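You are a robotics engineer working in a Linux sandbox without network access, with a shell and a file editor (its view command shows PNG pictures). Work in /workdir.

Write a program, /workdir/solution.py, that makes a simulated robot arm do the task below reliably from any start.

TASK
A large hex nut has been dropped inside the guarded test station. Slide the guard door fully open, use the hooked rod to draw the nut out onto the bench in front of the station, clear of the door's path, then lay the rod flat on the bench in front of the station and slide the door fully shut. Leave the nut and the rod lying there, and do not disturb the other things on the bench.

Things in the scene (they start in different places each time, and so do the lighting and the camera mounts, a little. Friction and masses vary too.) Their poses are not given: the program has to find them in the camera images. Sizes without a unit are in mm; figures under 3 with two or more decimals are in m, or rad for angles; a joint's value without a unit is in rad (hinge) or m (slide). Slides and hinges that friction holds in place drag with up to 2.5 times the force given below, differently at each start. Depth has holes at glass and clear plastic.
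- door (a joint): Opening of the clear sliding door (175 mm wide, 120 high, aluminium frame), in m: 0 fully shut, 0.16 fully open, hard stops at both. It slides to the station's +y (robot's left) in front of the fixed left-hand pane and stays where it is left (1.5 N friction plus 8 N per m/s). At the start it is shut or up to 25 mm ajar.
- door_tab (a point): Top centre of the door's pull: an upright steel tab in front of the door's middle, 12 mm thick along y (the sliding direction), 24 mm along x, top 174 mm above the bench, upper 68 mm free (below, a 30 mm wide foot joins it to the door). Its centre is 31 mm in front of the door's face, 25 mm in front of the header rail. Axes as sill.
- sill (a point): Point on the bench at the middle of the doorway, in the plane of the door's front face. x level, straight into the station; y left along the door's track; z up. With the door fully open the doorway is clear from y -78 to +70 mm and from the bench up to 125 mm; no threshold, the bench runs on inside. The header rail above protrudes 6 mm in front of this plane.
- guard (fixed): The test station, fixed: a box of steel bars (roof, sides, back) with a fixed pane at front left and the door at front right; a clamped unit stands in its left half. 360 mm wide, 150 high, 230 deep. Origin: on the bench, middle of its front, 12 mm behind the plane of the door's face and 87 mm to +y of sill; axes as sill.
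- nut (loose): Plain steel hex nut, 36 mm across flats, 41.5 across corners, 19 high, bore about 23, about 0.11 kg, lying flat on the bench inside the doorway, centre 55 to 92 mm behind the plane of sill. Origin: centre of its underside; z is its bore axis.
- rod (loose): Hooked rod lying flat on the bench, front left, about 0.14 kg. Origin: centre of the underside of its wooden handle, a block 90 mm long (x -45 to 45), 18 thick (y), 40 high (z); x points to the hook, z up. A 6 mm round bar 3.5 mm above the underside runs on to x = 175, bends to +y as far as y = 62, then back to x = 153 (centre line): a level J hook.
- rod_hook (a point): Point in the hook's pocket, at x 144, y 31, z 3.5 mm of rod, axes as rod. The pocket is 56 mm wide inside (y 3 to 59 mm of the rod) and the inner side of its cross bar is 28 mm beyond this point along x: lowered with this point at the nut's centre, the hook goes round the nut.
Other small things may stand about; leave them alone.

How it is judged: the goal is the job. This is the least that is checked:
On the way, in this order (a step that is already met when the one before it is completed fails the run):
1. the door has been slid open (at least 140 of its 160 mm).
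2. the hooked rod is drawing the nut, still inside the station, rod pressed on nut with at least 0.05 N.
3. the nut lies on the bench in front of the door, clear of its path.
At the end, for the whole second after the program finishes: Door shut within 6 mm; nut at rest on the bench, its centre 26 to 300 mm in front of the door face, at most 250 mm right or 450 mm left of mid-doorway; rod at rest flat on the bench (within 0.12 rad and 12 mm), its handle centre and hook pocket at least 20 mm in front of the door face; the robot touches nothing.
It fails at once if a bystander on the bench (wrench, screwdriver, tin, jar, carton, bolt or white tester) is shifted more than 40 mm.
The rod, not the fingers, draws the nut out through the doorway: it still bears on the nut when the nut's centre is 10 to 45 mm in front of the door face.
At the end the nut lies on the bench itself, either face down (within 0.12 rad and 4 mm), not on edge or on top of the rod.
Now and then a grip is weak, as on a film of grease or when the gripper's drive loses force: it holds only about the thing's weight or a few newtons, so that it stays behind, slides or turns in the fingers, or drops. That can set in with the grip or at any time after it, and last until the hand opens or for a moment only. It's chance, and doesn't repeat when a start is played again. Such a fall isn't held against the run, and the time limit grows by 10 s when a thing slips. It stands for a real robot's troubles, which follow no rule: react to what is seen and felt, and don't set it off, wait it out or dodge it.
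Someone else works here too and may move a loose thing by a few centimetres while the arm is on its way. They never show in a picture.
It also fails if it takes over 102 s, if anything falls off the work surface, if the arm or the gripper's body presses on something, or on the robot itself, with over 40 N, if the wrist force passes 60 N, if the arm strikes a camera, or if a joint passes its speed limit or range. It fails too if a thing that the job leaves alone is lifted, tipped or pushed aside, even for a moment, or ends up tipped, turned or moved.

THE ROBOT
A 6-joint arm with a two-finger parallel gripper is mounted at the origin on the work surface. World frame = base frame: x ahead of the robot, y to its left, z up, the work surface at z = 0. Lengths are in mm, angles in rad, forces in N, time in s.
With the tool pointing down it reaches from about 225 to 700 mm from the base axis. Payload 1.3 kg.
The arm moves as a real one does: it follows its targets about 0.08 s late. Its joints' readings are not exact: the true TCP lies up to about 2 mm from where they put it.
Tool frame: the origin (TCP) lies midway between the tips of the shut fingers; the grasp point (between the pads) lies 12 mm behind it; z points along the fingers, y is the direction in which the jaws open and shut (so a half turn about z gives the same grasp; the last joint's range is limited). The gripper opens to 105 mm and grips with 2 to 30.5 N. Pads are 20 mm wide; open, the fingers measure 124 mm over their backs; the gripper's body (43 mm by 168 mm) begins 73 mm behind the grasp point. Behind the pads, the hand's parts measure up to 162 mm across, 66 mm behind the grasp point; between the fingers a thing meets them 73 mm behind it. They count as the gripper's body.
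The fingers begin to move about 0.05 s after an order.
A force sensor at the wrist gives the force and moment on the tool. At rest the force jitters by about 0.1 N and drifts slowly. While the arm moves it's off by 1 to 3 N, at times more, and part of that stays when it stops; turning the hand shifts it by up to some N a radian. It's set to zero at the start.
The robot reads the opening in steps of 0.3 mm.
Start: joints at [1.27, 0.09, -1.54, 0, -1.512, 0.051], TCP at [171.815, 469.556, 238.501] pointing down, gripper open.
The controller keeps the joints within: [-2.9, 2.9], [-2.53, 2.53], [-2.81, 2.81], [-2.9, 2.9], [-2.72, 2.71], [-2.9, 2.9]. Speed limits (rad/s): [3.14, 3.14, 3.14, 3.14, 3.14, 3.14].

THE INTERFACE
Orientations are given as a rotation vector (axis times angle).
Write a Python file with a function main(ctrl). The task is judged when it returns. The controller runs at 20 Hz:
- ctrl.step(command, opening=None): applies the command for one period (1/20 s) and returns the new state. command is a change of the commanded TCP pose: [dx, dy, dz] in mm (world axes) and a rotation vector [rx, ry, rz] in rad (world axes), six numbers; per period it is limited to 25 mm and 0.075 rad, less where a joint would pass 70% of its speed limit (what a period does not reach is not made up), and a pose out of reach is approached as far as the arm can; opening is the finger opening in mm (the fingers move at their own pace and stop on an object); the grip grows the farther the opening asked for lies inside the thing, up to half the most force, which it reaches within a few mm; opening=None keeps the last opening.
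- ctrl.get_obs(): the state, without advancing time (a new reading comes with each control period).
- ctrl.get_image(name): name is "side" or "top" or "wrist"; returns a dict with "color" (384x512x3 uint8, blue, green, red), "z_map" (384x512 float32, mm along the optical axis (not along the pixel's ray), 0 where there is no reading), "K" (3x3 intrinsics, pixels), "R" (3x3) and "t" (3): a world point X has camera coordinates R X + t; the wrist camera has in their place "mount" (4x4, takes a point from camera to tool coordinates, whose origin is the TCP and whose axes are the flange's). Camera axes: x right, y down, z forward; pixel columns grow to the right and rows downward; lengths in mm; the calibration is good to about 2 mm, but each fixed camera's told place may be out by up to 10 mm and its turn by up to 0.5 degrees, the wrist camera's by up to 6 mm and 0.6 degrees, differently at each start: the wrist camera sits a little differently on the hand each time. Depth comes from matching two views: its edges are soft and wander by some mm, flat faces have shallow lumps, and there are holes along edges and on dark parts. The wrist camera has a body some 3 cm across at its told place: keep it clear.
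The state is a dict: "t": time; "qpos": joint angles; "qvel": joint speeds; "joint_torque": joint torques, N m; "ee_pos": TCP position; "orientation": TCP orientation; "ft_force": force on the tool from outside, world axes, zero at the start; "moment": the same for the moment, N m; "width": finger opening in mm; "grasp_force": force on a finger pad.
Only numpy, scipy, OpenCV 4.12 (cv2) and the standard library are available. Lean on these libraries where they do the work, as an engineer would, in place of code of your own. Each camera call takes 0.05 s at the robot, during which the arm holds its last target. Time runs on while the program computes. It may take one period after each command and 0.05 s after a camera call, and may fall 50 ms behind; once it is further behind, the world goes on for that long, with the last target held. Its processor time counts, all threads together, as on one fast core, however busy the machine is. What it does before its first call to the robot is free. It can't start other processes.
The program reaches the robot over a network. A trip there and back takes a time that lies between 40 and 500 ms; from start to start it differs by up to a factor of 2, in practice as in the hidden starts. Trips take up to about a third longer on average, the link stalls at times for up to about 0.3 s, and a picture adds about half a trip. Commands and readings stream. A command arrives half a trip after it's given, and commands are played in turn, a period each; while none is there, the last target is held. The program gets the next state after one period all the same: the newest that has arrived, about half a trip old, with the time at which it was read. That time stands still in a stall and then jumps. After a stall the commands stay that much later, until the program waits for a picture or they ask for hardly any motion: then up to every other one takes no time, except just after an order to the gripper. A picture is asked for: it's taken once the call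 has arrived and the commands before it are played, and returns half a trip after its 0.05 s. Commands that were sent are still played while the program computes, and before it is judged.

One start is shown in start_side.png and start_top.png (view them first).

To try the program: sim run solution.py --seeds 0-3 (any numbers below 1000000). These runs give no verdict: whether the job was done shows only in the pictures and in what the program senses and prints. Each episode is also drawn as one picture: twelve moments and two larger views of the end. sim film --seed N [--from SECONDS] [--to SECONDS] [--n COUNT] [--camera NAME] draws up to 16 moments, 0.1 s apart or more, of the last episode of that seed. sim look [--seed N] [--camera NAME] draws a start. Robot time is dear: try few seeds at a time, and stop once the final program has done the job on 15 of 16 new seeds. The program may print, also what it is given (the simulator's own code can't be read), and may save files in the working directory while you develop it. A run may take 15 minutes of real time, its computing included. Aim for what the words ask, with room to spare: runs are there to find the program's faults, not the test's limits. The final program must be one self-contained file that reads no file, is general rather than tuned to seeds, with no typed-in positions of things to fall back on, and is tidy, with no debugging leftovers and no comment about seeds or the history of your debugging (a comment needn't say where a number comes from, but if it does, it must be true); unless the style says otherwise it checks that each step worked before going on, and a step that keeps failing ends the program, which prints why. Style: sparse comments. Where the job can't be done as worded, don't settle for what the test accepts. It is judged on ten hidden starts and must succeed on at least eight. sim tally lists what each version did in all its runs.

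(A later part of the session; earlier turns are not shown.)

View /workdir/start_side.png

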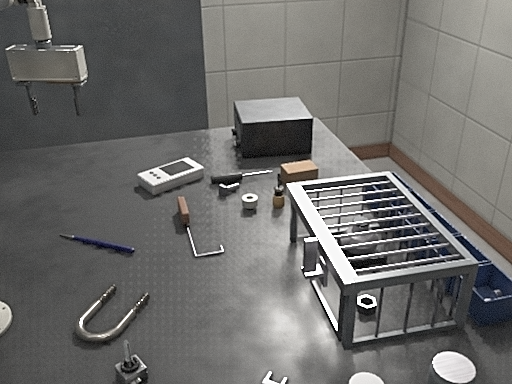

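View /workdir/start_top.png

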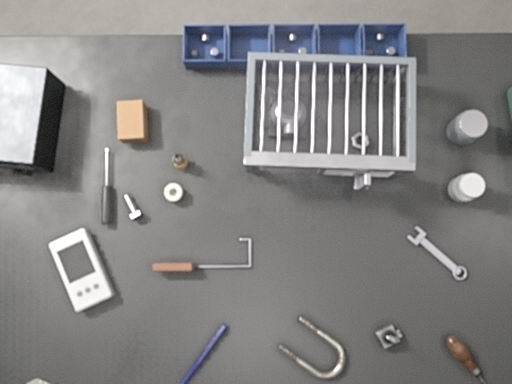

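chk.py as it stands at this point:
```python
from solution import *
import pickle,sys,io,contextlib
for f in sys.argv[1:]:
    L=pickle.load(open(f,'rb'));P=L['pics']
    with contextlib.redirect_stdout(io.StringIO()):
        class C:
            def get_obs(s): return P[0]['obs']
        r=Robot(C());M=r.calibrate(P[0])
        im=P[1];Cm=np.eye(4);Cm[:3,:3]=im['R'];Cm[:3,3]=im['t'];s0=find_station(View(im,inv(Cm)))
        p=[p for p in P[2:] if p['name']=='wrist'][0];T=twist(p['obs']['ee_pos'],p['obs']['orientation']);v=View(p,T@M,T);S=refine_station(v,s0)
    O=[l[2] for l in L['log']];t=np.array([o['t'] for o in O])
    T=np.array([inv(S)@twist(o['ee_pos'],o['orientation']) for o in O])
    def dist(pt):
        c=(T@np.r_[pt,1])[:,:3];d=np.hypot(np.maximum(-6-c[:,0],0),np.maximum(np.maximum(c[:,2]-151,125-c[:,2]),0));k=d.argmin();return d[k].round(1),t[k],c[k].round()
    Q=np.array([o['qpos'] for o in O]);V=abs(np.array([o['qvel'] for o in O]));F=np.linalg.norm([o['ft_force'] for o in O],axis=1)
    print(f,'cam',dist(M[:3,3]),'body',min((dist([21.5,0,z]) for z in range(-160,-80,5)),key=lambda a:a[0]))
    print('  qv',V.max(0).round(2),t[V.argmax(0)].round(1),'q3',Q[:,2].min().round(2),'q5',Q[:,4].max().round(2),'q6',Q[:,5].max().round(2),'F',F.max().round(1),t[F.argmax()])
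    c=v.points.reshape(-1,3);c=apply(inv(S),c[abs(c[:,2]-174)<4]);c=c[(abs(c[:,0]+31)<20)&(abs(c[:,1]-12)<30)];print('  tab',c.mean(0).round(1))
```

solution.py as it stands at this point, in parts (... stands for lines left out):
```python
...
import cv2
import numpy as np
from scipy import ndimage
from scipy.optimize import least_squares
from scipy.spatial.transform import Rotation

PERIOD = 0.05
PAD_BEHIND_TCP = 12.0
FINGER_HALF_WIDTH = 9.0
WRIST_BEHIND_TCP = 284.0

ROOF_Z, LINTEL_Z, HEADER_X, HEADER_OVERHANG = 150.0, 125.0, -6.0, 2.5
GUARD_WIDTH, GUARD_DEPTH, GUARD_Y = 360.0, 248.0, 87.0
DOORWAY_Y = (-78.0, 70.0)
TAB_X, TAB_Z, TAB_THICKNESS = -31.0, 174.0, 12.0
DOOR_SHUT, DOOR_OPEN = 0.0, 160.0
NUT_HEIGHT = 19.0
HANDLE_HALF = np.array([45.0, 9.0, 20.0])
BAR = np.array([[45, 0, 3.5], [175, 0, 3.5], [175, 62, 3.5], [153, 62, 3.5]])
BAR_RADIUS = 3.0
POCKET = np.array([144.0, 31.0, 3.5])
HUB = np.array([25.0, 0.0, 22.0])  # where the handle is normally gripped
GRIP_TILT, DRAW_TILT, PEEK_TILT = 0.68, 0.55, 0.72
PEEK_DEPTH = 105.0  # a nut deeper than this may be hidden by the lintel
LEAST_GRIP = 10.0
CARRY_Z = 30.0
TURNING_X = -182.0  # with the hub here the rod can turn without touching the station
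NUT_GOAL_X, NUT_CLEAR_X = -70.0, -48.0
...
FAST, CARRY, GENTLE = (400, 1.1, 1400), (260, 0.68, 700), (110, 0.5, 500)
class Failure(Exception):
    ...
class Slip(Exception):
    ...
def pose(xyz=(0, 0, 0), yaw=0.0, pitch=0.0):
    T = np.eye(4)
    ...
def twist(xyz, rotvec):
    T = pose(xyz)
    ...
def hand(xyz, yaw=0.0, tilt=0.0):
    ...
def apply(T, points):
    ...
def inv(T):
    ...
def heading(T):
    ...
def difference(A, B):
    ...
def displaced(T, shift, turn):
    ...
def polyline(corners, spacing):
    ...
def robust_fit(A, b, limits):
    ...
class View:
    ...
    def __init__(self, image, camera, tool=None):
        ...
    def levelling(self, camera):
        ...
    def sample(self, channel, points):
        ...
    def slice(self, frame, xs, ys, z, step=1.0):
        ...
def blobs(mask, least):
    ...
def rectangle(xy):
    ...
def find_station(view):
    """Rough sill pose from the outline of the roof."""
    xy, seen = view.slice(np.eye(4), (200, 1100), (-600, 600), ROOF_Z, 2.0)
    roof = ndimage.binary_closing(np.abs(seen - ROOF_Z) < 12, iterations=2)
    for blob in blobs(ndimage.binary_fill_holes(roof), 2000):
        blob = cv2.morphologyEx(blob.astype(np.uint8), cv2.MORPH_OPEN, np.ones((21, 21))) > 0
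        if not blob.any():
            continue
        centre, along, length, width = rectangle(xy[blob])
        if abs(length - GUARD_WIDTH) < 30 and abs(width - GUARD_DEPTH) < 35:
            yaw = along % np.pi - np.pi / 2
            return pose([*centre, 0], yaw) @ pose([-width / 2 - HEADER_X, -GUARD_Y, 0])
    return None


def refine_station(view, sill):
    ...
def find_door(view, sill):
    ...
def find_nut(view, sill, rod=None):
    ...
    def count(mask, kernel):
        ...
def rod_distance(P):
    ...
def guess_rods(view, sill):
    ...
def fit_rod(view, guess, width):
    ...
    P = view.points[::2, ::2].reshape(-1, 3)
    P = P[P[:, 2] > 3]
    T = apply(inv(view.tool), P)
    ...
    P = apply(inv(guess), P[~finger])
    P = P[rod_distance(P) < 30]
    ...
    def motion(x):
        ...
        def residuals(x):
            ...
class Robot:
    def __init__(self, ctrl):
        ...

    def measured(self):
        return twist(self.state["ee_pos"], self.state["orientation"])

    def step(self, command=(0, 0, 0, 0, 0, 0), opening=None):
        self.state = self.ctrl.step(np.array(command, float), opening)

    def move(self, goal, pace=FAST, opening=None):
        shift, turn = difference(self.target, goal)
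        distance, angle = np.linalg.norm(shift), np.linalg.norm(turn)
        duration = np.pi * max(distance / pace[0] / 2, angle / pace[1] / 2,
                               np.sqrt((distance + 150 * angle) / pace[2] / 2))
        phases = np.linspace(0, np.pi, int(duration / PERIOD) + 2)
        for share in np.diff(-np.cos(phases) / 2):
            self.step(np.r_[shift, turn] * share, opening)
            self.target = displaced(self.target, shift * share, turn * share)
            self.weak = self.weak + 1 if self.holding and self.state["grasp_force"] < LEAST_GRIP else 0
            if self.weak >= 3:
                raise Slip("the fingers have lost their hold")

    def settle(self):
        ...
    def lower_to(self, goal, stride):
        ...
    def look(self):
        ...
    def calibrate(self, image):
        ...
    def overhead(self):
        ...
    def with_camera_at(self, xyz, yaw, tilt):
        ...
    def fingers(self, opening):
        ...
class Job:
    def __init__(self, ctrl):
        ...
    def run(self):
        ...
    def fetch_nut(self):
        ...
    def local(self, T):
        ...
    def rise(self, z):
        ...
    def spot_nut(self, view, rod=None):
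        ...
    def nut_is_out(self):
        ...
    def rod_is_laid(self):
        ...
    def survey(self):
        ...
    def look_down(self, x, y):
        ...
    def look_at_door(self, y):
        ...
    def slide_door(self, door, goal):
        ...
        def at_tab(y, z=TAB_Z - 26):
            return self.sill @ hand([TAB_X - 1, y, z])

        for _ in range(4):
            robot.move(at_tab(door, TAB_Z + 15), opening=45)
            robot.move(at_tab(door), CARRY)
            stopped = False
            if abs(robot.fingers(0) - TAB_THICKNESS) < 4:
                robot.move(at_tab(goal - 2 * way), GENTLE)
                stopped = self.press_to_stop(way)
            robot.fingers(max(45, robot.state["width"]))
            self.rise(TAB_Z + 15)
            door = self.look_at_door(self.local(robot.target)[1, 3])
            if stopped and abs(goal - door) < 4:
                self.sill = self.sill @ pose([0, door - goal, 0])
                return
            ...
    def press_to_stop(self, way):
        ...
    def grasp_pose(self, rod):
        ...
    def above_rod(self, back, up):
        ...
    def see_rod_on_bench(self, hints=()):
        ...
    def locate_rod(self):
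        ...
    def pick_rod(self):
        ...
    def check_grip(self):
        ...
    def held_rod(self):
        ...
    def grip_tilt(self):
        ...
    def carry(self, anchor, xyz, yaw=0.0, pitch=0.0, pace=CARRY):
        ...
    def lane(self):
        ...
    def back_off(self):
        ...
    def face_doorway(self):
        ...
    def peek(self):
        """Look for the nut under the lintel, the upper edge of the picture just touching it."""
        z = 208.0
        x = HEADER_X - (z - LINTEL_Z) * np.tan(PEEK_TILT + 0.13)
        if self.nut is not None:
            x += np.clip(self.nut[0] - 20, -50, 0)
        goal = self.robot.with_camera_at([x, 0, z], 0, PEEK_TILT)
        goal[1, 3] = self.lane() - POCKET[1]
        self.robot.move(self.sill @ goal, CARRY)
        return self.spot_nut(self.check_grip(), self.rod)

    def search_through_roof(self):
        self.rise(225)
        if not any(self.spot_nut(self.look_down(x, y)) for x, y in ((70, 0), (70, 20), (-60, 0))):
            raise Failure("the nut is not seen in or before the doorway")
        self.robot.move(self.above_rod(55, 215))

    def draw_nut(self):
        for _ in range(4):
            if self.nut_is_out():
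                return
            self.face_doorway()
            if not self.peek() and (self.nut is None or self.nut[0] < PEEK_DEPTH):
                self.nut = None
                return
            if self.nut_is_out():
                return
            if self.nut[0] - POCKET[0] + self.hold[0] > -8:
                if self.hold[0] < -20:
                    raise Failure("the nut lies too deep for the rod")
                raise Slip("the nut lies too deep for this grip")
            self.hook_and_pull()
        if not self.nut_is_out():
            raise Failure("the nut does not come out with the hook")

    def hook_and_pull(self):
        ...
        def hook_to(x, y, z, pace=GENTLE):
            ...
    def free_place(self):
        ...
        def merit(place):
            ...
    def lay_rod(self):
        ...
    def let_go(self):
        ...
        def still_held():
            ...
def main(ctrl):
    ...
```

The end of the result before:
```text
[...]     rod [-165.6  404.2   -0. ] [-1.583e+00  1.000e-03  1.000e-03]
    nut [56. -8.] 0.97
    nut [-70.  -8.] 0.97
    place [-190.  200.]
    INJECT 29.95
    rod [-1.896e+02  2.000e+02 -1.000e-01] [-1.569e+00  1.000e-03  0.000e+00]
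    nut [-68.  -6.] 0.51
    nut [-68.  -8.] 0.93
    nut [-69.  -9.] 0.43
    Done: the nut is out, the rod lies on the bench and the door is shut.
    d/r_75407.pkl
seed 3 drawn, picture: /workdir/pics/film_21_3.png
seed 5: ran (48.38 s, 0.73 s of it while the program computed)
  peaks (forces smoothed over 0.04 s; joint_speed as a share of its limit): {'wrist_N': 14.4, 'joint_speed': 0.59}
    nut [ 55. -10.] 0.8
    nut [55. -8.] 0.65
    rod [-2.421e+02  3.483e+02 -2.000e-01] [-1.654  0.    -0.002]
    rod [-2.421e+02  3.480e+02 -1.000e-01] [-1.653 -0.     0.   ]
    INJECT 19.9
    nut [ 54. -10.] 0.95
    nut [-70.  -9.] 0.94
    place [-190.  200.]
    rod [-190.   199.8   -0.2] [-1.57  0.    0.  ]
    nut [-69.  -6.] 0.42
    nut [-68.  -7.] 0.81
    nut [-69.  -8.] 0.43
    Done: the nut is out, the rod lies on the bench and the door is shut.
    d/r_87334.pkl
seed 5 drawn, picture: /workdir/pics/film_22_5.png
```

```bash
cd /workdir; mk(){ (cat solution.py tail.py; echo "SCEN=$2"; cat inj.py) > t_$1.py; }
mk a "('peek',5,17.99,999,True)"
mk b "('hook_and_pull',56,18.1,999,True)"
mk c "('lay_rod',2,18.1,999,True)"
sim run t_a.py --seeds 9 > oa.txt; sim run t_b.py --seeds 4 > ob.txt; sim run t_c.py --seeds 3 > oc.txt
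grep -hE '^seed|peaks|Gripping|Stopped|Done|INJ|pkl|Error|    rod|nut.*0\.[2-9]|place' o[a-c].txt
```

```text
seed 9: ran (55.18 s, 1.12 s of it while the program computed)
  peaks (forces smoothed over 0.04 s; joint_speed as a share of its limit): {'wrist_N': 14.25, 'joint_speed': 0.68}; upsets: ['rod was moved 22 mm at 13.2 s']
    nut [79. 16.] 0.56
    nut [81. 18.] 0.85
    rod [-2.292e+02  4.022e+02 -2.000e-01] [-1.854e+00 -1.000e-03 -3.000e-03]
    rod [-2.289e+02  4.010e+02 -2.000e-01] [-1.856e+00 -1.000e-03  3.000e-03]
    INJECT 24.1
    Gripping again: the fingers have lost their hold.
    rod [-151.9   -6.5   -0.3] [-0.031 -0.001 -0.002]
    rod [-151.4   -5.7   -0.2] [-0.029 -0.001  0.005]
    nut [78. 16.] 0.94
    nut [-71.  17.] 0.94
    place [-200.  200.]
    rod [-199.5  199.9   -0.2] [-1.563e+00 -1.000e-03 -0.000e+00]
    nut [-68.  19.] 0.98
    nut [-68.  18.] 0.54
    nut [-69.  15.] 0.49
    Done: the nut is out, the rod lies on the bench and the door is shut.
    d/r_99958.pkl
seed 9 drawn, picture: /workdir/pics/film_23_9.png
seed 4: ran (58.1 s, 1.16 s of it while the program computed)
  peaks (forces smoothed over 0.04 s; joint_speed as a share of its limit): {'wrist_N': 17.55, 'joint_speed': 0.69}
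    nut [89. 15.] 0.61
    nut [91. 17.] 0.91
    rod [-2.288e+02  4.038e+02 -1.000e-01] [-1.351 -0.    -0.002]
    rod [-2.295e+02  4.033e+02 -2.000e-01] [-1.347e+00 -2.000e-03 -1.000e-03]
    nut [88. 15.] 0.66
    INJECT 26.125
    Gripping again: the rod is not seen where it was held.
    rod [-188.2  -20.4   -0.2] [-0.    -0.001 -0.001]
    nut [-34.  17.] 0.28
    rod [-1.871e+02 -2.030e+01 -1.000e-01] [ 0.001 -0.     0.005]
    nut [-33.  18.] 0.51
    nut [-35.  17.] 0.94
    nut [-70.  14.] 0.95
    place [-200.  200.]
    rod [-1.983e+02  2.000e+02 -1.000e-01] [-1.573  0.    -0.002]
    nut [-66.  17.] 0.97
    nut [-67.  14.] 0.59
    nut [-68.  12.] 0.47
    Done: the nut is out, the rod lies on the bench and the door is shut.
    d/r_101727.pkl
seed 4 drawn, picture: /workdir/pics/film_24_4.png
seed 3: ran (54.79 s, 1.1 s of it while the program computed)
  peaks (forces smoothed over 0.04 s; joint_speed as a share of its limit): {'wrist_N': 15.62, 'joint_speed': 0.69}; upsets: ['rod was moved 25 mm at 1.9 s']
    nut [57. -7.] 0.82
    nut [58. -6.] 0.68
    rod [-165.5  404.6   -0. ] [-1.584e+00  1.000e-03  0.000e+00]
    rod [-165.7  404.2    0. ] [-1.584e+00  1.000e-03 -2.000e-03]
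    nut [56. -8.] 0.97
    nut [-70.  -8.] 0.95
    place [-190.  200.]
    INJECT 29.9333
    Gripping again: the fingers have lost their hold.
    rod [-2.256e+02 -2.160e+01 -1.000e-01] [-0.118 -0.    -0.   ]
    nut [-71.  -8.] 0.96
    rod [-226.4  -21.8   -0. ] [-0.114  0.001  0.006]
    nut [-71.  -8.] 0.68
    place [-190.  210.]
    rod [-1.892e+02  2.089e+02 -1.000e-01] [-1.574e+00 -0.000e+00  1.000e-03]
    nut [-70.  -5.] 0.31
    nut [-69.  -8.] 0.89
    nut [-70.  -9.] 0.49
    Done: the nut is out, the rod lies on the bench and the door is shut.
    d/r_75407.pkl
seed 3 drawn, picture: /workdir/pics/film_25_3.png
```

```bash
cd /workdir; python3 - <<'E'
s=open('solution.py').read()
def rep(a,b,n=1):
    global s
    assert s.count(a)>=1,a
    s=s.replace(a,b)
rep("GUARD_WIDTH, GUARD_DEPTH, GUARD_Y = 360.0, 248.0, 87.0","GUARD_WIDTH, GUARD_Y, ROOF_DEPTH = 360.0, 87.0, 248.0")
rep("width - GUARD_DEPTH","width - ROOF_DEPTH")
rep("np.tan(PEEK_TILT + 0.13)","np.tan(PEEK_TILT + VIEW_PAST_FINGERS)")
rep("WRIST_BEHIND_TCP = 284.0\n","WRIST_BEHIND_TCP = 284.0\nVIEW_PAST_FINGERS = 0.13  # from the tool's axis to the upper edge of the wrist picture\n")
rep("def move(self, goal, pace=FAST, opening=None):\n","def move(self, goal, pace=FAST, opening=None):\n")
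rep('''            if stopped and abs(goal - door) < 4:
''','''            if stopped and abs(goal - door) < 4:
                # The stop fixes the doorway's place better than the picture of the rail did.
''')
rep('''    def draw_nut(self):
''','''    def draw_nut(self):
        """Returns with the nut out, or with its place unknown if it is not seen through the doorway."""
''')
open('dbg.py','w').write(s)
open('solution.py','w').write(''.join(l for l in s.splitlines(True) if '#DBG' not in l))
E
cat > inj2.py <<'E'

_main0=main
def main(ctrl):
    st={'n':None,'peeks':0,'picks':0,'done':False}
    pk,pr=Job.peek,Job.pick_rod
    def peek(self):
        r=pk(self);st['peeks']+=1
        return r and st['peeks']>1
    def pick(self):
        st['picks']+=1;nut=self.nut
        if st['picks']==2: self.nut=np.array([145.,nut[1]])
        pr(self);self.nut=nut
    Job.peek,Job.pick_rod=peek,pick
    class P:
        def get_obs(s): return ctrl.get_obs()
        def get_image(s,n): return ctrl.get_image(n)
        def step(s,c,o=None):
            if o==0 and st['n'] is None: st['n']=0
            if st['n'] is not None:
                st['n']+=1
                if st['n']==30: o=104;print('INJECT door')
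            return ctrl.step(c,o)
    _main0(P())
E
cat dbg.py tail.py inj2.py > t_e.py; sim run t_e.py --seeds 11 > oe.txt; grep -hE '^seed|peaks|Gripping|Stopped|Done|INJ|pkl|Error|    rod|nut.*0\.[2-9]|place|door|press|moved in' oe.txt; python3 chk.py d/r_113110.pkl; cat solution.py
```

```text
seed 11: ran (75.39 s, 1.5 s of it while the program computed)
  peaks (forces smoothed over 0.04 s; joint_speed as a share of its limit): {'wrist_N': 15.79, 'joint_speed': 0.59}
    nut [59. 17.] 0.55
    sill [612.3 -81.1] -0.107 rough [602.2 -82.8] -0.117 door 16.25537634408602
    INJECT door
      press 162.1 -0.0 104.146 1.0
    door 116.88221153846153
    nut [60. 19.] 0.91
      press 160.3 3.1 12.040000000000001 15.3
      press 160.3 9.2 12.040000000000001 15.3
    door 160.14043209876544
    nut [60. 19.] 0.91
    rod [-1.832e+02  3.580e+02 -1.000e-01] [-1.454e+00 -0.000e+00  1.000e-03]
    rod [-1.834e+02  3.575e+02 -1.000e-01] [-1.452 -0.     0.002]
      moved in hand [[-1.0, -0.1, 0.6], [-1.2, 0.4, 1.1]]
      moved in hand [[-1.0, -0.2, 0.6], [-1.3, 0.3, 1.0]]
      moved in hand [[-1.0, -0.3, 0.5], [-1.3, 0.4, 1.0]]
    nut [58. 18.] 0.95
    place [-180.  200.]
      moved in hand [[-1.0, 0.1, 0.5], [-1.4, 0.4, 1.0]]
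    nut [60. 17.] 0.54
    rod [-1.795e+02  2.001e+02 -2.000e-01] [-1.566e+00 -1.000e-03  1.000e-03]
    rod [-1.794e+02  2.004e+02 -1.000e-01] [-1.569e+00 -0.000e+00  1.000e-03]
      moved in hand [[-2.9, 0.5, -1.3], [-3.3, 0.6, -0.9]]
      moved in hand [[-2.7, 0.5, -1.2], [-3.1, 0.5, -0.8]]
      moved in hand [[-2.7, 0.5, -1.3], [-3.0, 0.7, -0.9]]
    nut [58. 18.] 0.94
      moved in hand [[-2.5, 0.9, -1.0], [-2.8, 0.6, -0.9]]
    nut [-68.   8.] 0.96
    place [-200.  200.]
      moved in hand [[-2.6, 0.9, -1.1], [-3.0, 0.2, -1.0]]
    rod [-199.2  198.3   -0.2] [-1.576 -0.     0.002]
    nut [-66.  11.] 0.97
    door 160.06207674943568
    nut [-65.   8.] 0.9
      press -0.2 3.6 12.040000000000001 15.3
      press -0.2 9.5 12.040000000000001 15.3
    door -0.19667013527575442
    nut [-66.   7.] 0.48
    Done: the nut is out, the rod lies on the bench and the door is shut.
    d/r_113110.pkl
seed 11 drawn, picture: /workdir/pics/film_26_11.png
d/r_113110.pkl cam (np.float64(103.2), np.float64(53.5167), array([-91.,  -6., 209.])) body (np.float64(79.2), np.float64(13.9917), array([-11., 161., 230.]))
  qv [0.97 0.86 0.84 1.37 0.83 1.84] [ 2.1 51.1 67.1 30.4 67.1 25.7] q3 -2.69 q5 -0.18 q6 2.52 F 17.1 72.3417
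  tab [-30.9  16.3 173.7]
"""Open the guard door, draw the nut out with the hooked rod, lay the rod down, shut the door.

Poses are 4x4 matrices in mm. The hand holds the rod leaning back, which keeps the wrist
camera off the station's roof and lets it see the hook and the nut through the doorway.
"""
import cv2
import numpy as np
from scipy import ndimage
from scipy.optimize import least_squares
from scipy.spatial.transform import Rotation

PERIOD = 0.05
PAD_BEHIND_TCP = 12.0
FINGER_HALF_WIDTH = 9.0
WRIST_BEHIND_TCP = 284.0
VIEW_PAST_FINGERS = 0.13  # from the tool's axis to the upper edge of the wrist picture

ROOF_Z, LINTEL_Z, HEADER_X, HEADER_OVERHANG = 150.0, 125.0, -6.0, 2.5
GUARD_WIDTH, GUARD_Y, ROOF_DEPTH = 360.0, 87.0, 248.0
DOORWAY_Y = (-78.0, 70.0)
TAB_X, TAB_Z, TAB_THICKNESS = -31.0, 174.0, 12.0
DOOR_SHUT, DOOR_OPEN = 0.0, 160.0
NUT_HEIGHT = 19.0
HANDLE_HALF = np.array([45.0, 9.0, 20.0])
BAR = np.array([[45, 0, 3.5], [175, 0, 3.5], [175, 62, 3.5], [153, 62, 3.5]])
BAR_RADIUS = 3.0
POCKET = np.array([144.0, 31.0, 3.5])

HUB = np.array([25.0, 0.0, 22.0])  # where the handle is normally gripped
GRIP_TILT, DRAW_TILT, PEEK_TILT = 0.68, 0.55, 0.72
PEEK_DEPTH = 105.0  # a nut deeper than this may be hidden by the lintel
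LEAST_GRIP = 10.0
CARRY_Z = 30.0
TURNING_X = -182.0  # with the hub here the rod can turn without touching the station
NUT_GOAL_X, NUT_CLEAR_X = -70.0, -48.0

# Peak speed, peak turning rate and peak acceleration.
FAST, CARRY, GENTLE = (400, 1.1, 1400), (260, 0.68, 700), (110, 0.5, 500)


class Failure(Exception):
    """A step cannot be completed."""


class Slip(Exception):
    """The rod is no longer held as it was gripped."""


def pose(xyz=(0, 0, 0), yaw=0.0, pitch=0.0):
    T = np.eye(4)
    T[:3, :3] = Rotation.from_euler("ZY", [yaw, pitch]).as_matrix()
    T[:3, 3] = xyz
    return T


def twist(xyz, rotvec):
    T = pose(xyz)
    T[:3, :3] = Rotation.from_rotvec(rotvec).as_matrix()
    return T


def hand(xyz, yaw=0.0, tilt=0.0):
    """Tool pose with the fingers down, their tips swung by tilt towards the heading yaw."""
    return pose(xyz, yaw, -tilt) @ np.diag([1.0, -1.0, -1.0, 1.0])


def apply(T, points):
    return np.asarray(points) @ T[:3, :3].T + T[:3, 3]


def inv(T):
    return np.linalg.inv(T)


def heading(T):
    return np.arctan2(T[1, 0], T[0, 0])


def difference(A, B):
    """Shift and turn, in world axes, that take pose A to pose B."""
    return B[:3, 3] - A[:3, 3], Rotation.from_matrix(B[:3, :3] @ A[:3, :3].T).as_rotvec()


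def displaced(T, shift, turn):
    return twist(T[:3, 3] + shift, turn) @ pose(-T[:3, 3]) @ T


def polyline(corners, spacing):
    return np.vstack([np.linspace(a, b, int(np.linalg.norm(b - a) / spacing) + 1)
                      for a, b in zip(corners[:-1], corners[1:])])


def robust_fit(A, b, limits):
    keep = np.ones(len(b), bool)
    for limit in limits:
        x = np.linalg.lstsq(A[keep], b[keep], rcond=None)[0]
        keep = np.abs(A @ x - b) < limit
    return x, keep


class View:
    """A depth picture as world points, levelled so that the bench is at z = 0."""

    def __init__(self, image, camera, tool=None):
        self.K, self.color = image["K"], image["color"]
        self.depth = np.where(image["z_map"] > 0, image["z_map"], np.nan).astype(np.float32)
        v, u = np.indices(self.depth.shape)
        self.local = np.dstack([(u - self.K[0, 2]) / self.K[0, 0] * self.depth,
                                (v - self.K[1, 2]) / self.K[1, 1] * self.depth, self.depth])
        level = self.levelling(camera)
        self.camera = level @ camera
        self.tool = None if tool is None else level @ tool
        self.points = apply(self.camera, self.local)
        self.height = self.points[..., 2].astype(np.float32)

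    def levelling(self, camera):
        P = apply(camera, self.local[::5, ::5].reshape(-1, 3))
        P = P[np.abs(P[:, 2]) < 25]
        if len(P) < 300:
            return np.eye(4)
        P = P[np.abs(P[:, 2] - np.median(P[:, 2])) < 10]
        eye = camera[:3, 3]
        (a, b, c), _ = robust_fit(np.c_[P[:, :2] - eye[:2], np.ones(len(P))], P[:, 2], (5, 3, 2.5, 2.5))
        return twist(eye - [0, 0, c], [-b, a, 0]) @ pose(-eye)

    def sample(self, channel, points):
        """Values of an image channel where the world points appear, NaN outside the picture."""
        uvw = apply(inv(self.camera), points) @ self.K.T
        uv = np.atleast_2d(uvw[..., :2] / uvw[..., 2:]).astype(np.float32)
        values = cv2.remap(channel, uv.reshape(len(uv), -1, 2), None, cv2.INTER_NEAREST,
                           borderMode=cv2.BORDER_CONSTANT, borderValue=np.nan)
        return values.reshape(points.shape[:-1])

    def slice(self, frame, xs, ys, z, step=1.0):
        """Grid in the level plane z of frame, and the height of what is seen through each cell."""
        x, y = np.meshgrid(np.arange(*xs, step), np.arange(*ys, step), indexing="ij")
        grid = np.dstack([x, y, np.full_like(x, z)])
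        return grid[..., :2], self.sample(self.height, apply(frame, grid))


def blobs(mask, least):
    labels, count = ndimage.label(mask)
    sizes = np.bincount(labels.ravel(), minlength=count + 1)
    return [labels == k for k in np.argsort(-sizes) if k and sizes[k] >= least]


def rectangle(xy):
    """Centre, direction of the long side, length and width of the tightest box round xy."""
    centre, (a, b), angle = cv2.minAreaRect(xy.astype(np.float32))
    return np.array(centre), np.radians(angle) + (np.pi / 2 if b > a else 0), max(a, b), min(a, b)


def find_station(view):
    """Rough sill pose from the outline of the roof."""
    xy, seen = view.slice(np.eye(4), (200, 1100), (-600, 600), ROOF_Z, 2.0)
    roof = ndimage.binary_closing(np.abs(seen - ROOF_Z) < 12, iterations=2)
    for blob in blobs(ndimage.binary_fill_holes(roof), 2000):
        blob = cv2.morphologyEx(blob.astype(np.uint8), cv2.MORPH_OPEN, np.ones((21, 21))) > 0
        if not blob.any():
            continue
        centre, along, length, width = rectangle(xy[blob])
        if abs(length - GUARD_WIDTH) < 30 and abs(width - ROOF_DEPTH) < 35:
            yaw = along % np.pi - np.pi / 2
            return pose([*centre, 0], yaw) @ pose([-width / 2 - HEADER_X, -GUARD_Y, 0])
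    return None


def refine_station(view, sill):
    """Sill pose from the front edge and the right-hand end of the header rail."""
    xy, seen = view.slice(sill, (-40, 60), (-130, 110), ROOF_Z, 0.5)
    rail = ndimage.binary_opening(ndimage.binary_closing(np.abs(seen - ROOF_Z) < 5), iterations=4)
    columns = np.flatnonzero(rail.sum(0) > 40)
    if len(columns) < 200:
        return None
    edge = xy[rail[:, columns].argmax(0), columns]
    (x, slope), keep = robust_fit(np.c_[np.ones(len(edge)), edge[:, 1]], edge[:, 0], (6, 3, 1.5, 1.5))
    if keep.mean() < 0.5:
        return None
    frame = pose([x, 0, 0], -np.arctan(slope))
    local = apply(inv(frame), np.dstack([xy, np.zeros(rail.shape)]))
    ends = local[np.arange(len(rail)), rail.argmax(1)][rail.any(1)]
    end_y = np.median(ends[(ends[:, 0] > 4) & (ends[:, 0] < 28), 1])
    return sill @ frame @ pose([-HEADER_X, end_y + HEADER_OVERHANG + GUARD_WIDTH / 2 - GUARD_Y, 0])


def find_door(view, sill):
    """How far the door is open, from the top of its tab."""
    xy, seen = view.slice(sill, (TAB_X - 25, TAB_X + 25), (-25, 185), TAB_Z, 0.5)
    for blob in blobs(np.abs(seen - TAB_Z) < 5, 500):
        x, y = xy[blob].mean(0)
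        if abs(x - TAB_X) < 7:
            return y
    return None


def find_nut(view, sill, rod=None):
    """Nut centre in the sill frame, by matching a ring to what is seen at the height of its top."""
    xy, seen = view.slice(sill, (-240, 200), (-120, 150), NUT_HEIGHT)
    top, lower = np.abs(seen - NUT_HEIGHT) < 3.5, seen < NUT_HEIGHT - 6
    if rod is not None:
        top[top] = rod_distance(apply(inv(rod) @ sill, np.c_[xy[top], seen[top]])) > 4
    r = np.hypot(*np.mgrid[-28:29, -28:29])
    ring = ((r > 12.5) & (r < 18.5)).astype(np.float32)
    void = ((r < 10) | ((r > 22) & (r < 28))).astype(np.float32)

    def count(mask, kernel):
        return cv2.filter2D(mask.astype(np.float32), -1, kernel, borderType=cv2.BORDER_CONSTANT)

    score = (count(top, ring - void) - count(lower, ring)) / ring.sum()
    score[count(lower, void) < 0.15 * void.sum()] = 0
    best = np.unravel_index(ndimage.gaussian_filter(score, 1.5).argmax(), score.shape)
    return xy[best] if score[best] > 0.25 else None


def rod_distance(P):
    """Signed distance from points in the rod's frame to its surface."""
    q = np.abs(P - [0, 0, HANDLE_HALF[2]]) - (HANDLE_HALF - 2)
    distance = np.linalg.norm(np.maximum(q, 0), axis=1) + np.minimum(q.max(1), 0) - 2
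    for a, b in zip(BAR[:-1], BAR[1:]):
        s = np.clip((P - a) @ (b - a) / ((b - a) @ (b - a)), 0, 1)
        distance = np.minimum(distance, np.linalg.norm(P - a - s[:, None] * (b - a), axis=1) - BAR_RADIUS)
    return distance


def guess_rods(view, sill):
    """Level rod poses, best first: a wooden block of the handle's size with a thin ridge running on from it."""
    top = 2 * HANDLE_HALF[2]
    xy, seen = view.slice(sill, (-360, 40), (-140, 540), top, 1.5)
    blue, _, red = cv2.split(view.color.astype(np.float32) + 1)
    warmth = view.sample((red - blue) / (red + blue), apply(sill, np.dstack([xy, np.full(seen.shape, top)])))
    bar, aside = polyline(BAR, 2.0)[5:], np.array([9.0, 9.0, 0.0])
    found = []
    for blob in blobs(ndimage.binary_closing((seen > top - 12) & (seen < top + 25)), 150):
        centre, along, length, width = rectangle(xy[blob])
        if not (35 < length < 110 and width < 32 and np.nanmedian(warmth[blob]) > 0.1):
            continue
        for way in (along, along + np.pi):
            ridges = []
            for turn in np.linspace(-0.12, 0.12, 13):
                rod = sill @ pose([*centre, 0], way + turn) @ pose([length / 2 - HANDLE_HALF[0], 0, 0])
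                on, left, right = (view.sample(view.height, apply(rod, bar + k * aside)) for k in (0, 1, -1))
                beside = np.maximum(left, right)
                unhidden = np.maximum(on, beside) < top
                ridges.append((np.clip((on - beside)[unhidden], -4, 6).sum(), rod))
            found.append(max(ridges, key=lambda item: item[0]))
    found.sort(key=lambda item: -item[0])
    return [rod for ridge, rod in found if ridge > 15]


def fit_rod(view, guess, width):
    """Rod pose fitted to a wrist picture, or None if the picture does not bear it out."""
    P = view.points[::2, ::2].reshape(-1, 3)
    P = P[P[:, 2] > 3]
    T = apply(inv(view.tool), P)
    finger = (np.abs(T[:, 0]) < 16) & (T[:, 2] < 5) & (np.abs(T[:, 1]) > width / 2 - 3)
    P = apply(inv(guess), P[~finger])
    P = P[rod_distance(P) < 30]
    wood, steel = P[(P[:, 0] < 58) & (P[:, 2] > 14)][::3], P[P[:, 0] > 58]
    x, prior = np.zeros(6), np.array([0.2, 0.2, 0.2, 2.0, 0.3, 0.3])

    def motion(x):
        return twist(HUB + x[:3], x[3:] / 100) @ pose(-HUB)

    # The handle is fitted alone first, so that a nut beside the bar cannot pull the fit away.
    for wood_reach, steel_reach in ((14, -np.inf), (4, -np.inf), (3, 4), (3, 2)):
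        W, S = apply(inv(motion(x)), wood), apply(inv(motion(x)), steel)
        on_handle = rod_distance(W) < wood_reach
        on_top = (np.abs(W[:, 2] - 2 * HANDLE_HALF[2]) < wood_reach) & (np.abs(W[:, 1]) < HANDLE_HALF[1])
        if on_top.sum() < 40:
            return None
        near = np.vstack([wood[on_handle], steel[rod_distance(S) < steel_reach]])
        front = wood[on_top][np.argsort(W[on_top, 0])[int(0.985 * on_top.sum())]]

        def residuals(x):
            back = inv(motion(x))
            front_error = apply(back, front)[0] - (HANDLE_HALF[0] - 1.5)
            return np.r_[rod_distance(apply(back, near)), np.full(15, front_error), prior * x]

        x = least_squares(residuals, x, loss="soft_l1", max_nfev=10, ftol=3e-3).x
    rod = guess @ motion(x)

    handle = polyline(np.array([[-38, 0, 2 * HANDLE_HALF[2]], [40, 0, 2 * HANDLE_HALF[2]]]), 2.0)
    for probes, least in ((handle, 9), (polyline(BAR, 2.0)[5:] + [0, 0, BAR_RADIUS], 0)):
        probes = apply(rod, probes)
        beyond = view.sample(view.depth, probes) - apply(inv(view.camera), probes)[:, 2]
        beyond = beyond[beyond > -8]
        if len(beyond) < least or (len(beyond) > 8 and np.mean(np.abs(beyond) < 4.5) < 0.65):
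            return None
    return rod


class Robot:
    def __init__(self, ctrl):
        self.ctrl = ctrl
        self.state = ctrl.get_obs()
        self.target = self.measured()
        self.mount = None
        self.holding = False
        self.weak = 0  # periods in a row with too little grip

    def measured(self):
        return twist(self.state["ee_pos"], self.state["orientation"])

    def step(self, command=(0, 0, 0, 0, 0, 0), opening=None):
< truncated lines 350-442 >
... self.rod = None
        self.nut = None         # (x, y) in the sill frame
        self.hold = HUB         # gripped point of the rod
        self.grip = None        # rod in the tool frame
        self.planned_grip = None

    def run(self):
        self.slide_door(self.survey(), DOOR_OPEN)
        self.slide_door(self.fetch_nut(), DOOR_SHUT)

    def fetch_nut(self):
        """Work with the rod until it and the nut lie in front of the station; returns the door's opening."""
        for _ in range(7):
            self.locate_rod()
            if self.nut_is_out() and self.rod_is_laid():
                self.rise(170)
                door = self.look_at_door(DOOR_OPEN)
                if self.nut_is_out():
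                    return door
                continue
            try:
                self.pick_rod()
                self.draw_nut()
                self.lay_rod()
                if self.nut is None:
                    self.search_through_roof()
            except Slip as slip:
                print(f"Gripping again: {slip}.")
                self.let_go()
        raise Failure("after repeated grips the nut is not out or the rod does not lie flat")

    def local(self, T):
        return inv(self.sill) @ T

    def rise(self, z):
        lack = z - self.robot.target[2, 3]
        if lack > 0:
            self.robot.move(pose([0, 0, lack]) @ self.robot.target)

    def spot_nut(self, view, rod=None):
        nut = find_nut(view, self.sill, rod)
        if nut is not None:
            self.nut = nut
        return nut is not None

    def nut_is_out(self):
        return self.nut is not None and self.nut[0] < NUT_CLEAR_X

    def rod_is_laid(self):
        rod = self.local(self.rod)
        ends = apply(rod, [[-HANDLE_HALF[0], 0, 0], *BAR])
        return rod[2, 2] > np.cos(0.05) and abs(rod[2, 3]) < 4 and ends[:, 0].max() < -55

    def survey(self):
        """Find the station, the rod and the nut; returns the door's opening."""
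        self.robot.look()
        for _ in range(3):
            self.bench = self.robot.overhead()
            self.sill = self.rough_sill = find_station(self.bench)
            rods = [] if self.sill is None else guess_rods(self.bench, self.sill)
            if rods:
                break
        else:
            raise Failure("the station or the rod is not seen from above")
        for _ in range(3):
            view = self.look_down(0, DOOR_SHUT)
            sill = refine_station(view, self.rough_sill)
            door = None if sill is None else find_door(view, sill)
            if door is not None:
                break
        else:
            raise Failure("the header rail or the door's tab is not seen")
        self.sill, self.rough_rod = sill, rods[0]
        self.rod = sill @ inv(self.rough_sill) @ self.rough_rod
        self.spot_nut(view)
        return door

    def look_down(self, x, y):
        self.robot.move(self.sill @ self.robot.with_camera_at([x, y, 385], 0, 0.3), opening=80)
        return self.robot.look()

    def look_at_door(self, y):
        for offset in (0, 20, -20):
            view = self.look_down(0, y + offset)
            door = find_door(view, self.sill)
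            if door is not None:
                self.spot_nut(view)
                return door
        raise Failure("the door's tab is not seen")

    def slide_door(self, door, goal):
        robot = self.robot
        way = 1 if goal == DOOR_OPEN else -1

        def at_tab(y, z=TAB_Z - 26):
            return self.sill @ hand([TAB_X - 1, y, z])

        for _ in range(4):
            robot.move(at_tab(door, TAB_Z + 15), opening=45)
            robot.move(at_tab(door), CARRY)
            stopped = False
            if abs(robot.fingers(0) - TAB_THICKNESS) < 4:
                robot.move(at_tab(goal - 2 * way), GENTLE)
                stopped = self.press_to_stop(way)
            robot.fingers(max(45, robot.state["width"]))
            self.rise(TAB_Z + 15)
            door = self.look_at_door(self.local(robot.target)[1, 3])
            if stopped and abs(goal - door) < 4:
                # The stop fixes the doorway's place better than the picture of the rail did.
                self.sill = self.sill @ pose([0, door - goal, 0])
                return
            if way * (goal - door) < 0.5:
                return
        raise Failure(f"the door stays at {door:.0f} mm instead of {goal:.0f}")

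    def press_to_stop(self, way):
        """Creep on until the door's hard stop is felt, then ease off."""
        robot = self.robot
        direction = way * self.sill[:3, 1]
        robot.settle()
        free = robot.state["ft_force"] @ direction
        for _ in range(3):
            robot.move(pose(4 * direction) @ robot.target, GENTLE)
            robot.settle()
            if robot.state["width"] > TAB_THICKNESS + 4:
                break
            if free - robot.state["ft_force"] @ direction > 5.5:
                robot.move(pose(-2 * direction) @ robot.target, GENTLE)
                return True
        return False

    def grasp_pose(self, rod):
        """Hand on the handle, leaning as far as the wrist's singularity and last joint allow."""
        point, yaw = apply(rod, self.hold), heading(rod)
        wrist = apply(hand(point, yaw, GRIP_TILT), [0, 0, -WRIST_BEHIND_TCP])
        bearing = np.arctan2(wrist[1], wrist[0])
        off_radial = (yaw - bearing + 4.0) % (2 * np.pi) - 4.0
        tilt = GRIP_TILT if abs(off_radial) > 0.7 else DRAW_TILT
        return hand(point, bearing + max(off_radial, -2.8), tilt) @ pose([0, 0, PAD_BEHIND_TCP])

    def above_rod(self, back, up):
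        grasp = self.grasp_pose(self.rod)
        back += self.hold[0] - HUB[0]
        return pose([-back * np.cos(heading(grasp)), -back * np.sin(heading(grasp)), up]) @ grasp

    def see_rod_on_bench(self, hints=()):
        view = self.robot.look()
        for guess in [*guess_rods(view, self.sill)[:2], *hints]:
            rod = fit_rod(view, guess, self.robot.state["width"])
            if rod is not None:
                self.rod = rod
                self.spot_nut(view, rod)
                return True
        return False

    def locate_rod(self):
        robot = self.robot
        for back, up in ((55, 85), (75, 170)):
            robot.move(self.above_rod(back, up), opening=80)
            if self.see_rod_on_bench():
                return
        robot.move(self.home)
        for rod in guess_rods(robot.overhead(), self.rough_sill)[:2]:
            self.rod = self.sill @ inv(self.rough_sill) @ rod
            self.rise(170)
            robot.move(self.above_rod(55, 85))
            if self.see_rod_on_bench():
                return
        raise Failure("the rod is not found lying on its underside")

    def pick_rod(self):
        robot = self.robot
        # A nut that lies deep needs a grip farther back, to keep the hand out of the doorway.
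        self.hold = HUB - [0 if self.nut is None else np.clip(self.nut[0] - 100, 0, 50), 0, 0]
        for _ in range(4):
            robot.move(self.above_rod(22, 40), opening=60)
            expected = self.rod
            if not self.see_rod_on_bench([expected]):
                self.locate_rod()
                continue
            shift, turn = difference(expected, self.rod)
            grasp = self.grasp_pose(self.rod)
            if np.linalg.norm(shift) < 8 and np.linalg.norm(turn) < 0.15 and robot.lower_to(grasp, 28):
                break
        else:
            raise Failure("the fingers do not get down round the rod's handle")
        width = robot.fingers(0)
        # The pads square the handle up; only its pitch stays as it lay.
        squared = pose(apply(self.rod, self.hold), heading(grasp), -np.arcsin(self.rod[2, 0])) @ pose(-self.hold)
        self.grip = self.planned_grip = inv(grasp) @ squared
        if abs(width - 2 * HANDLE_HALF[1]) > 4:
            raise Slip("the fingers missed the handle")
        robot.holding = True
        robot.move(pose([0, 0, CARRY_Z]) @ robot.target, GENTLE)
        self.check_grip()

    def check_grip(self):
        """Measure the rod in the hand; returns the picture."""
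        view = self.robot.look()
        rod = fit_rod(view, view.tool @ self.grip, self.robot.state["width"])
        if rod is None:
            raise Slip("the rod is not seen where it was held")
        grip = inv(view.tool) @ rod
        moved = apply(grip, [HUB, POCKET]) - apply(self.planned_grip, [HUB, POCKET])
        if np.hypot(moved[:, 0], moved[:, 2]).max() > 11:
            raise Slip("the rod has moved in the fingers")
        self.grip, self.rod = grip, rod
        return view

    def held_rod(self):
        return self.local(self.robot.target @ self.grip)

    def grip_tilt(self):
        return np.arctan2(self.grip[2, 0], self.grip[0, 0])

    def carry(self, anchor, xyz, yaw=0.0, pitch=0.0, pace=CARRY):
        """Bring the rod's point anchor to xyz in the sill frame; positive pitch lowers the hook."""
        self.robot.move(self.sill @ pose(xyz, yaw, pitch) @ pose(-anchor) @ inv(self.grip), pace)

    def lane(self):
        """The y of the hook's pocket nearest to the nut that leaves room in the doorway."""
        return np.clip(0 if self.nut is None else self.nut[1], DOORWAY_Y[0] + 39, DOORWAY_Y[1] - 39)

    def back_off(self):
        """Withdraw the rod from the station far enough to turn it."""
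        rod, robot = self.held_rod(), self.robot
        x, y, _ = apply(rod, POCKET)
        if x > 0:
            sideways = np.clip(y, DOORWAY_Y[0] + 45, DOORWAY_Y[1] - 45) - y
            robot.move(pose(sideways * self.sill[:3, 1]) @ robot.target, GENTLE)
        excess = apply(rod, HUB)[0] - TURNING_X
        if excess > 8:
            robot.move(pose(-excess * self.sill[:3, 0]) @ robot.target, GENTLE if x > 0 else CARRY)

    def face_doorway(self):
        rod = self.held_rod()
        x, y, _ = apply(rod, POCKET)
        if abs(heading(rod)) < 0.15 and abs(y - self.lane()) < 15 and x > -90:
            return
        self.back_off()
        self.carry(HUB, [TURNING_X, self.lane() - POCKET[1], HUB[2] + CARRY_Z + 4], 0, 0.03)
        self.check_grip()

    def peek(self):
        """Look for the nut under the lintel, the upper edge of the picture just touching it."""
        z = 208.0
        x = HEADER_X - (z - LINTEL_Z) * np.tan(PEEK_TILT + VIEW_PAST_FINGERS)
        if self.nut is not None:
            x += np.clip(self.nut[0] - 20, -50, 0)
        goal = self.robot.with_camera_at([x, 0, z], 0, PEEK_TILT)
        goal[1, 3] = self.lane() - POCKET[1]
        self.robot.move(self.sill @ goal, CARRY)
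        return self.spot_nut(self.check_grip(), self.rod)

    def search_through_roof(self):
        self.rise(225)
        if not any(self.spot_nut(self.look_down(x, y)) for x, y in ((70, 0), (70, 20), (-60, 0))):
            raise Failure("the nut is not seen in or before the doorway")
        self.robot.move(self.above_rod(55, 215))

    def draw_nut(self):
        """Returns with the nut out, or with its place unknown if it is not seen through the doorway."""
        for _ in range(4):
            if self.nut_is_out():
                return
            self.face_doorway()
            if not self.peek() and (self.nut is None or self.nut[0] < PEEK_DEPTH):
                self.nut = None
                return
            if self.nut_is_out():
                return
            if self.nut[0] - POCKET[0] + self.hold[0] > -8:
                if self.hold[0] < -20:
                    raise Failure("the nut lies too deep for the rod")
                raise Slip("the nut lies too deep for this grip")
            self.hook_and_pull()
        if not self.nut_is_out():
            raise Failure("the nut does not come out with the hook")

    def hook_and_pull(self):
        pitch = max(self.grip_tilt() - DRAW_TILT, 0.08)
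        high, low = 40, 11

        def hook_to(x, y, z, pace=GENTLE):
            self.carry(POCKET, [x, y, z], 0, pitch, pace)

        x, lane = self.nut[0] + 7, self.lane()
        y = np.clip(self.nut[1], lane - 3, lane + 30) if x > 50 else lane
        hook_to(x, y, high, CARRY)
        hook_to(x, y, low)
        self.nut = None
        out_x, out_y = NUT_GOAL_X - 9, np.clip(y, -20, 10)
        if y > 25 and x > 30:
            hook_to(20, 22, low)
        hook_to(out_x, out_y, low)
        hook_to(out_x + 5, out_y, low)
        hook_to(out_x + 5, out_y, high)
        self.spot_nut(self.check_grip(), self.rod)

    def free_place(self):
        """Crosswise rod pose in front of the station that keeps clear of everything seen there."""
        xy, seen = self.bench.slice(self.rough_sill, (-340, 0), (-100, 400), 0, 2.0)
        P = np.dstack([xy, np.nan_to_num(seen)])
        taken = ndimage.gaussian_filter(P[..., 2], 1.5) > 5
        taken[taken] = rod_distance(apply(inv(self.rough_rod) @ self.rough_sill, P[taken])) > 14
        taken[-1] = True
        if self.nut is not None:
            taken |= np.linalg.norm(xy - self.nut, axis=2) < 22
        room = 2 * ndimage.distance_transform_edt(~taken)
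        outline = polyline(np.vstack([[[-HANDLE_HALF[0], 0, 0]], BAR]), 4.0)

        def merit(place):
            cells = ((apply(place, outline)[:, :2] - xy[0, 0]) / 2).astype(int)
            return min(room[tuple(cells.T)].min(), 45) - 0.1 * np.linalg.norm(place[:2, 3] - [TURNING_X, 200])

        places = [pose([x, y, 0], -np.pi / 2) for x in range(-220, -160, 10) for y in range(150, 260, 10)]
        return max(places, key=merit)

    def lay_rod(self):
        robot = self.robot
        place = self.free_place()
        x, y, z = apply(place, HUB)
        self.back_off()
        self.carry(HUB, [x, y, z + CARRY_Z + 4], heading(place))
        self.check_grip()
        self.carry(HUB, [x, y, z], heading(place), pace=GENTLE)
        robot.holding = False
        robot.fingers(50)
        self.rod = self.sill @ place
        robot.move(self.above_rod(10, 45))

    def let_go(self):
        """Put down whatever the fingers still hold, away from the doorway, and lift them off it."""
        robot = self.robot
        robot.holding = False

        def still_held():
            robot.look()
            return abs(robot.state["width"] - 2 * HANDLE_HALF[1]) < 5

        held = still_held()
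        if held:
            self.back_off()
            held = still_held()
        rod = self.held_rod()
        x, y, _ = apply(rod, self.hold)
        self.rod = self.sill @ pose([x, y, self.hold[2]], heading(rod)) @ pose(-self.hold)
        if held:
            robot.lower_to(pose([0, 0, 2]) @ self.grasp_pose(self.rod), 14)
        if robot.state["width"] > HANDLE_HALF[1]:
            robot.fingers(max(50, robot.state["width"]))
        self.rise(65)


def main(ctrl):
    try:
        Job(ctrl).run()
        print("Done: the nut is out, the rod lies on the bench and the door is shut.")
    except Failure as failure:
        print(f"Stopped: {failure}.")
```

```bash
cd /workdir; python3 - <<'E'
s=open('solution.py').read()
def rep(a,b,n=1):
    global s
    assert s.count(a)==1,a
    s=s.replace(a,b)
rep('"""The rod is no longer held as it was gripped."""','"""The rod has to be gripped afresh."""')
rep('''        self.slide_door(self.survey(), DOOR_OPEN)
        self.slide_door(self.fetch_nut(), DOOR_SHUT)
''','''        self.slide_door(self.survey(), DOOR_OPEN)
        self.slide_door(self.fetch_nut(), DOOR_SHUT)
        print(f"Done: the door is shut, the nut lies {-self.nut[0]:.0f} mm "
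              f"and the rod's handle {-self.local(self.rod)[0, 3]:.0f} mm in front of it.")
''')
rep('''        print("Done: the nut is out, the rod lies on the bench and the door is shut.")
''','')
rep("        taken[-1] = True\n","        taken[-1] = True  # the station's front\n")
open('solution.py','w').write(s)
E
sed -n 225,335p solution.py; sim run solution.py --seeds 100-107
```

```text
def guess_rods(view, sill):
    """Level rod poses, best first: a wooden block of the handle's size with a thin ridge running on from it."""
    top = 2 * HANDLE_HALF[2]
    xy, seen = view.slice(sill, (-360, 40), (-140, 540), top, 1.5)
    blue, _, red = cv2.split(view.color.astype(np.float32) + 1)
    warmth = view.sample((red - blue) / (red + blue), apply(sill, np.dstack([xy, np.full(seen.shape, top)])))
    bar, aside = polyline(BAR, 2.0)[5:], np.array([9.0, 9.0, 0.0])
    found = []
    for blob in blobs(ndimage.binary_closing((seen > top - 12) & (seen < top + 25)), 150):
        centre, along, length, width = rectangle(xy[blob])
        if not (35 < length < 110 and width < 32 and np.nanmedian(warmth[blob]) > 0.1):
            continue
        for way in (along, along + np.pi):
            ridges = []
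            for turn in np.linspace(-0.12, 0.12, 13):
                rod = sill @ pose([*centre, 0], way + turn) @ pose([length / 2 - HANDLE_HALF[0], 0, 0])
                on, left, right = (view.sample(view.height, apply(rod, bar + k * aside)) for k in (0, 1, -1))
                beside = np.maximum(left, right)
                unhidden = np.maximum(on, beside) < top
                ridges.append((np.clip((on - beside)[unhidden], -4, 6).sum(), rod))
            found.append(max(ridges, key=lambda item: item[0]))
    found.sort(key=lambda item: -item[0])
    return [rod for ridge, rod in found if ridge > 15]


def fit_rod(view, guess, width):
    """Rod pose fitted to a wrist picture, or None if the picture does not bear it out."""
    P = view.points[::2, ::2].reshape(-1, 3)
    P = P[P[:, 2] > 3]
    T = apply(inv(view.tool), P)
    finger = (np.abs(T[:, 0]) < 16) & (T[:, 2] < 5) & (np.abs(T[:, 1]) > width / 2 - 3)
    P = apply(inv(guess), P[~finger])
    P = P[rod_distance(P) < 30]
    wood, steel = P[(P[:, 0] < 58) & (P[:, 2] > 14)][::3], P[P[:, 0] > 58]
    x, prior = np.zeros(6), np.array([0.2, 0.2, 0.2, 2.0, 0.3, 0.3])

    def motion(x):
        return twist(HUB + x[:3], x[3:] / 100) @ pose(-HUB)

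    # The handle is fitted alone first, so that a nut beside the bar cannot pull the fit away.
    for wood_reach, steel_reach in ((14, -np.inf), (4, -np.inf), (3, 4), (3, 2)):
        W, S = apply(inv(motion(x)), wood), apply(inv(motion(x)), steel)
        on_handle = rod_distance(W) < wood_reach
        on_top = (np.abs(W[:, 2] - 2 * HANDLE_HALF[2]) < wood_reach) & (np.abs(W[:, 1]) < HANDLE_HALF[1])
        if on_top.sum() < 40:
            return None
        near = np.vstack([wood[on_handle], steel[rod_distance(S) < steel_reach]])
        front = wood[on_top][np.argsort(W[on_top, 0])[int(0.985 * on_top.sum())]]

        def residuals(x):
            back = inv(motion(x))
            front_error = apply(back, front)[0] - (HANDLE_HALF[0] - 1.5)
            return np.r_[rod_distance(apply(back, near)), np.full(15, front_error), prior * x]

        x = least_squares(residuals, x, loss="soft_l1", max_nfev=10, ftol=3e-3).x
    rod = guess @ motion(x)

    handle = polyline(np.array([[-38, 0, 2 * HANDLE_HALF[2]], [40, 0, 2 * HANDLE_HALF[2]]]), 2.0)
    for probes, least in ((handle, 9), (polyline(BAR, 2.0)[5:] + [0, 0, BAR_RADIUS], 0)):
        probes = apply(rod, probes)
        beyond = view.sample(view.depth, probes) - apply(inv(view.camera), probes)[:, 2]
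        beyond = beyond[beyond > -8]
        if len(beyond) < least or (len(beyond) > 8 and np.mean(np.abs(beyond) < 4.5) < 0.65):
            return None
    return rod


class Robot:
    def __init__(self, ctrl):
        self.ctrl = ctrl
        self.state = ctrl.get_obs()
        self.target = self.measured()
        self.mount = None
        self.holding = False
        self.weak = 0  # periods in a row with too little grip

    def measured(self):
        return twist(self.state["ee_pos"], self.state["orientation"])

    def step(self, command=(0, 0, 0, 0, 0, 0), opening=None):
        self.state = self.ctrl.step(np.array(command, float), opening)

    def move(self, goal, pace=FAST, opening=None):
        shift, turn = difference(self.target, goal)
        distance, angle = np.linalg.norm(shift), np.linalg.norm(turn)
        duration = np.pi * max(distance / pace[0] / 2, angle / pace[1] / 2,
                               np.sqrt((distance + 150 * angle) / pace[2] / 2))
        phases = np.linspace(0, np.pi, int(duration / PERIOD) + 2)
        for share in np.diff(-np.cos(phases) / 2):
            self.step(np.r_[shift, turn] * share, opening)
            self.target = displaced(self.target, shift * share, turn * share)
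            self.weak = self.weak + 1 if self.holding and self.state["grasp_force"] < LEAST_GRIP else 0
            if self.weak >= 3:
                raise Slip("the fingers have lost their hold")

    def settle(self):
        """Wait until the arm stands still; a picture only comes once all commands are played."""
        for waits in (4, 2, 2, 2):
            for _ in range(waits):
                self.step()
            image = self.ctrl.get_image("wrist")
            self.state = self.ctrl.get_obs()
            if np.abs(self.state["qvel"]).max() < 0.03:
                break
        return image

    def lower_to(self, goal, stride):
        """Go down in strides; if the hand lands on something, take the last stride back and return False."""
        start, free = self.target, self.state["ft_force"][2]
        shift, turn = difference(start, goal)
        for share in np.linspace(0, 1, int(abs(shift[2]) / stride) + 2)[1:]:
seed 100: ran (48.73 s, 0.61 s of it while the program computed)
  peaks (forces smoothed over 0.04 s; joint_speed as a share of its limit): {'wrist_N': 14.05, 'joint_speed': 0.54}
  printed:
    Done: the door is shut, the nut lies 68 mm and the rod's handle 200 mm in front of it.
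seed 101: ran (47.1 s, 0.61 s of it while the program computed)
  peaks (forces smoothed over 0.04 s; joint_speed as a share of its limit): {'wrist_N': 19.68, 'joint_speed': 0.68}
  printed:
    Done: the door is shut, the nut lies 68 mm and the rod's handle 197 mm in front of it.
seed 102: ran (47.83 s, 0.58 s of it while the program computed)
  peaks (forces smoothed over 0.04 s; joint_speed as a share of its limit): {'wrist_N': 15.37, 'joint_speed': 0.69}; upsets: ['rod was moved 26 mm at 12.3 s']
  printed:
    Done: the door is shut, the nut lies 68 mm and the rod's handle 189 mm in front of it.
seed 103: ran (49.18 s, 0.59 s of it while the program computed)
  peaks (forces smoothed over 0.04 s; joint_speed as a share of its limit): {'wrist_N': 17.35, 'joint_speed': 0.7}; upsets: ['rod was moved 18 mm at 12.8 s']
  printed:
    Done: the door is shut, the nut lies 68 mm and the rod's handle 190 mm in front of it.
seed 104: ran (48.27 s, 0.66 s of it while the program computed)
  peaks (forces smoothed over 0.04 s; joint_speed as a share of its limit): {'wrist_N': 19.71, 'joint_speed': 0.56}
  printed:
    Done: the door is shut, the nut lies 69 mm and the rod's handle 199 mm in front of it.
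seed 105: ran (47.34 s, 0.46 s of it while the program computed)
  peaks (forces smoothed over 0.04 s; joint_speed as a share of its limit): {'wrist_N': 21.62, 'joint_speed': 0.68}; upsets: ['rod was moved 29 mm at 12.4 s']
  printed:
    Done: the door is shut, the nut lies 68 mm and the rod's handle 188 mm in front of it.
seed 106: ran (48.1 s, 0.74 s of it while the program computed)
  peaks (forces smoothed over 0.04 s; joint_speed as a share of its limit): {'wrist_N': 13.37, 'joint_speed': 0.69}
  printed:
    Done: the door is shut, the nut lies 69 mm and the rod's handle 179 mm in front of it.
seed 107: ran (48.74 s, 0.75 s of it while the program computed)
  peaks (forces smoothed over 0.04 s; joint_speed as a share of its limit): {'wrist_N': 19.94, 'joint_speed': 0.68}
  printed:
    Done: the door is shut, the nut lies 68 mm and the rod's handle 177 mm in front of it.
seed 100 drawn, picture: /workdir/pics/film_34_100.png
seed 101 drawn, picture: /workdir/pics/film_34_101.png
seed 102 drawn, picture: /workdir/pics/film_34_102.png
seed 103 drawn, picture: /workdir/pics/film_34_103.png
seed 104 drawn, picture: /workdir/pics/film_34_104.png
seed 105 drawn, picture: /workdir/pics/film_34_105.png
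seed 106 drawn, picture: /workdir/pics/film_34_106.png
seed 107 drawn, picture: /workdir/pics/film_34_107.png
8 run
```

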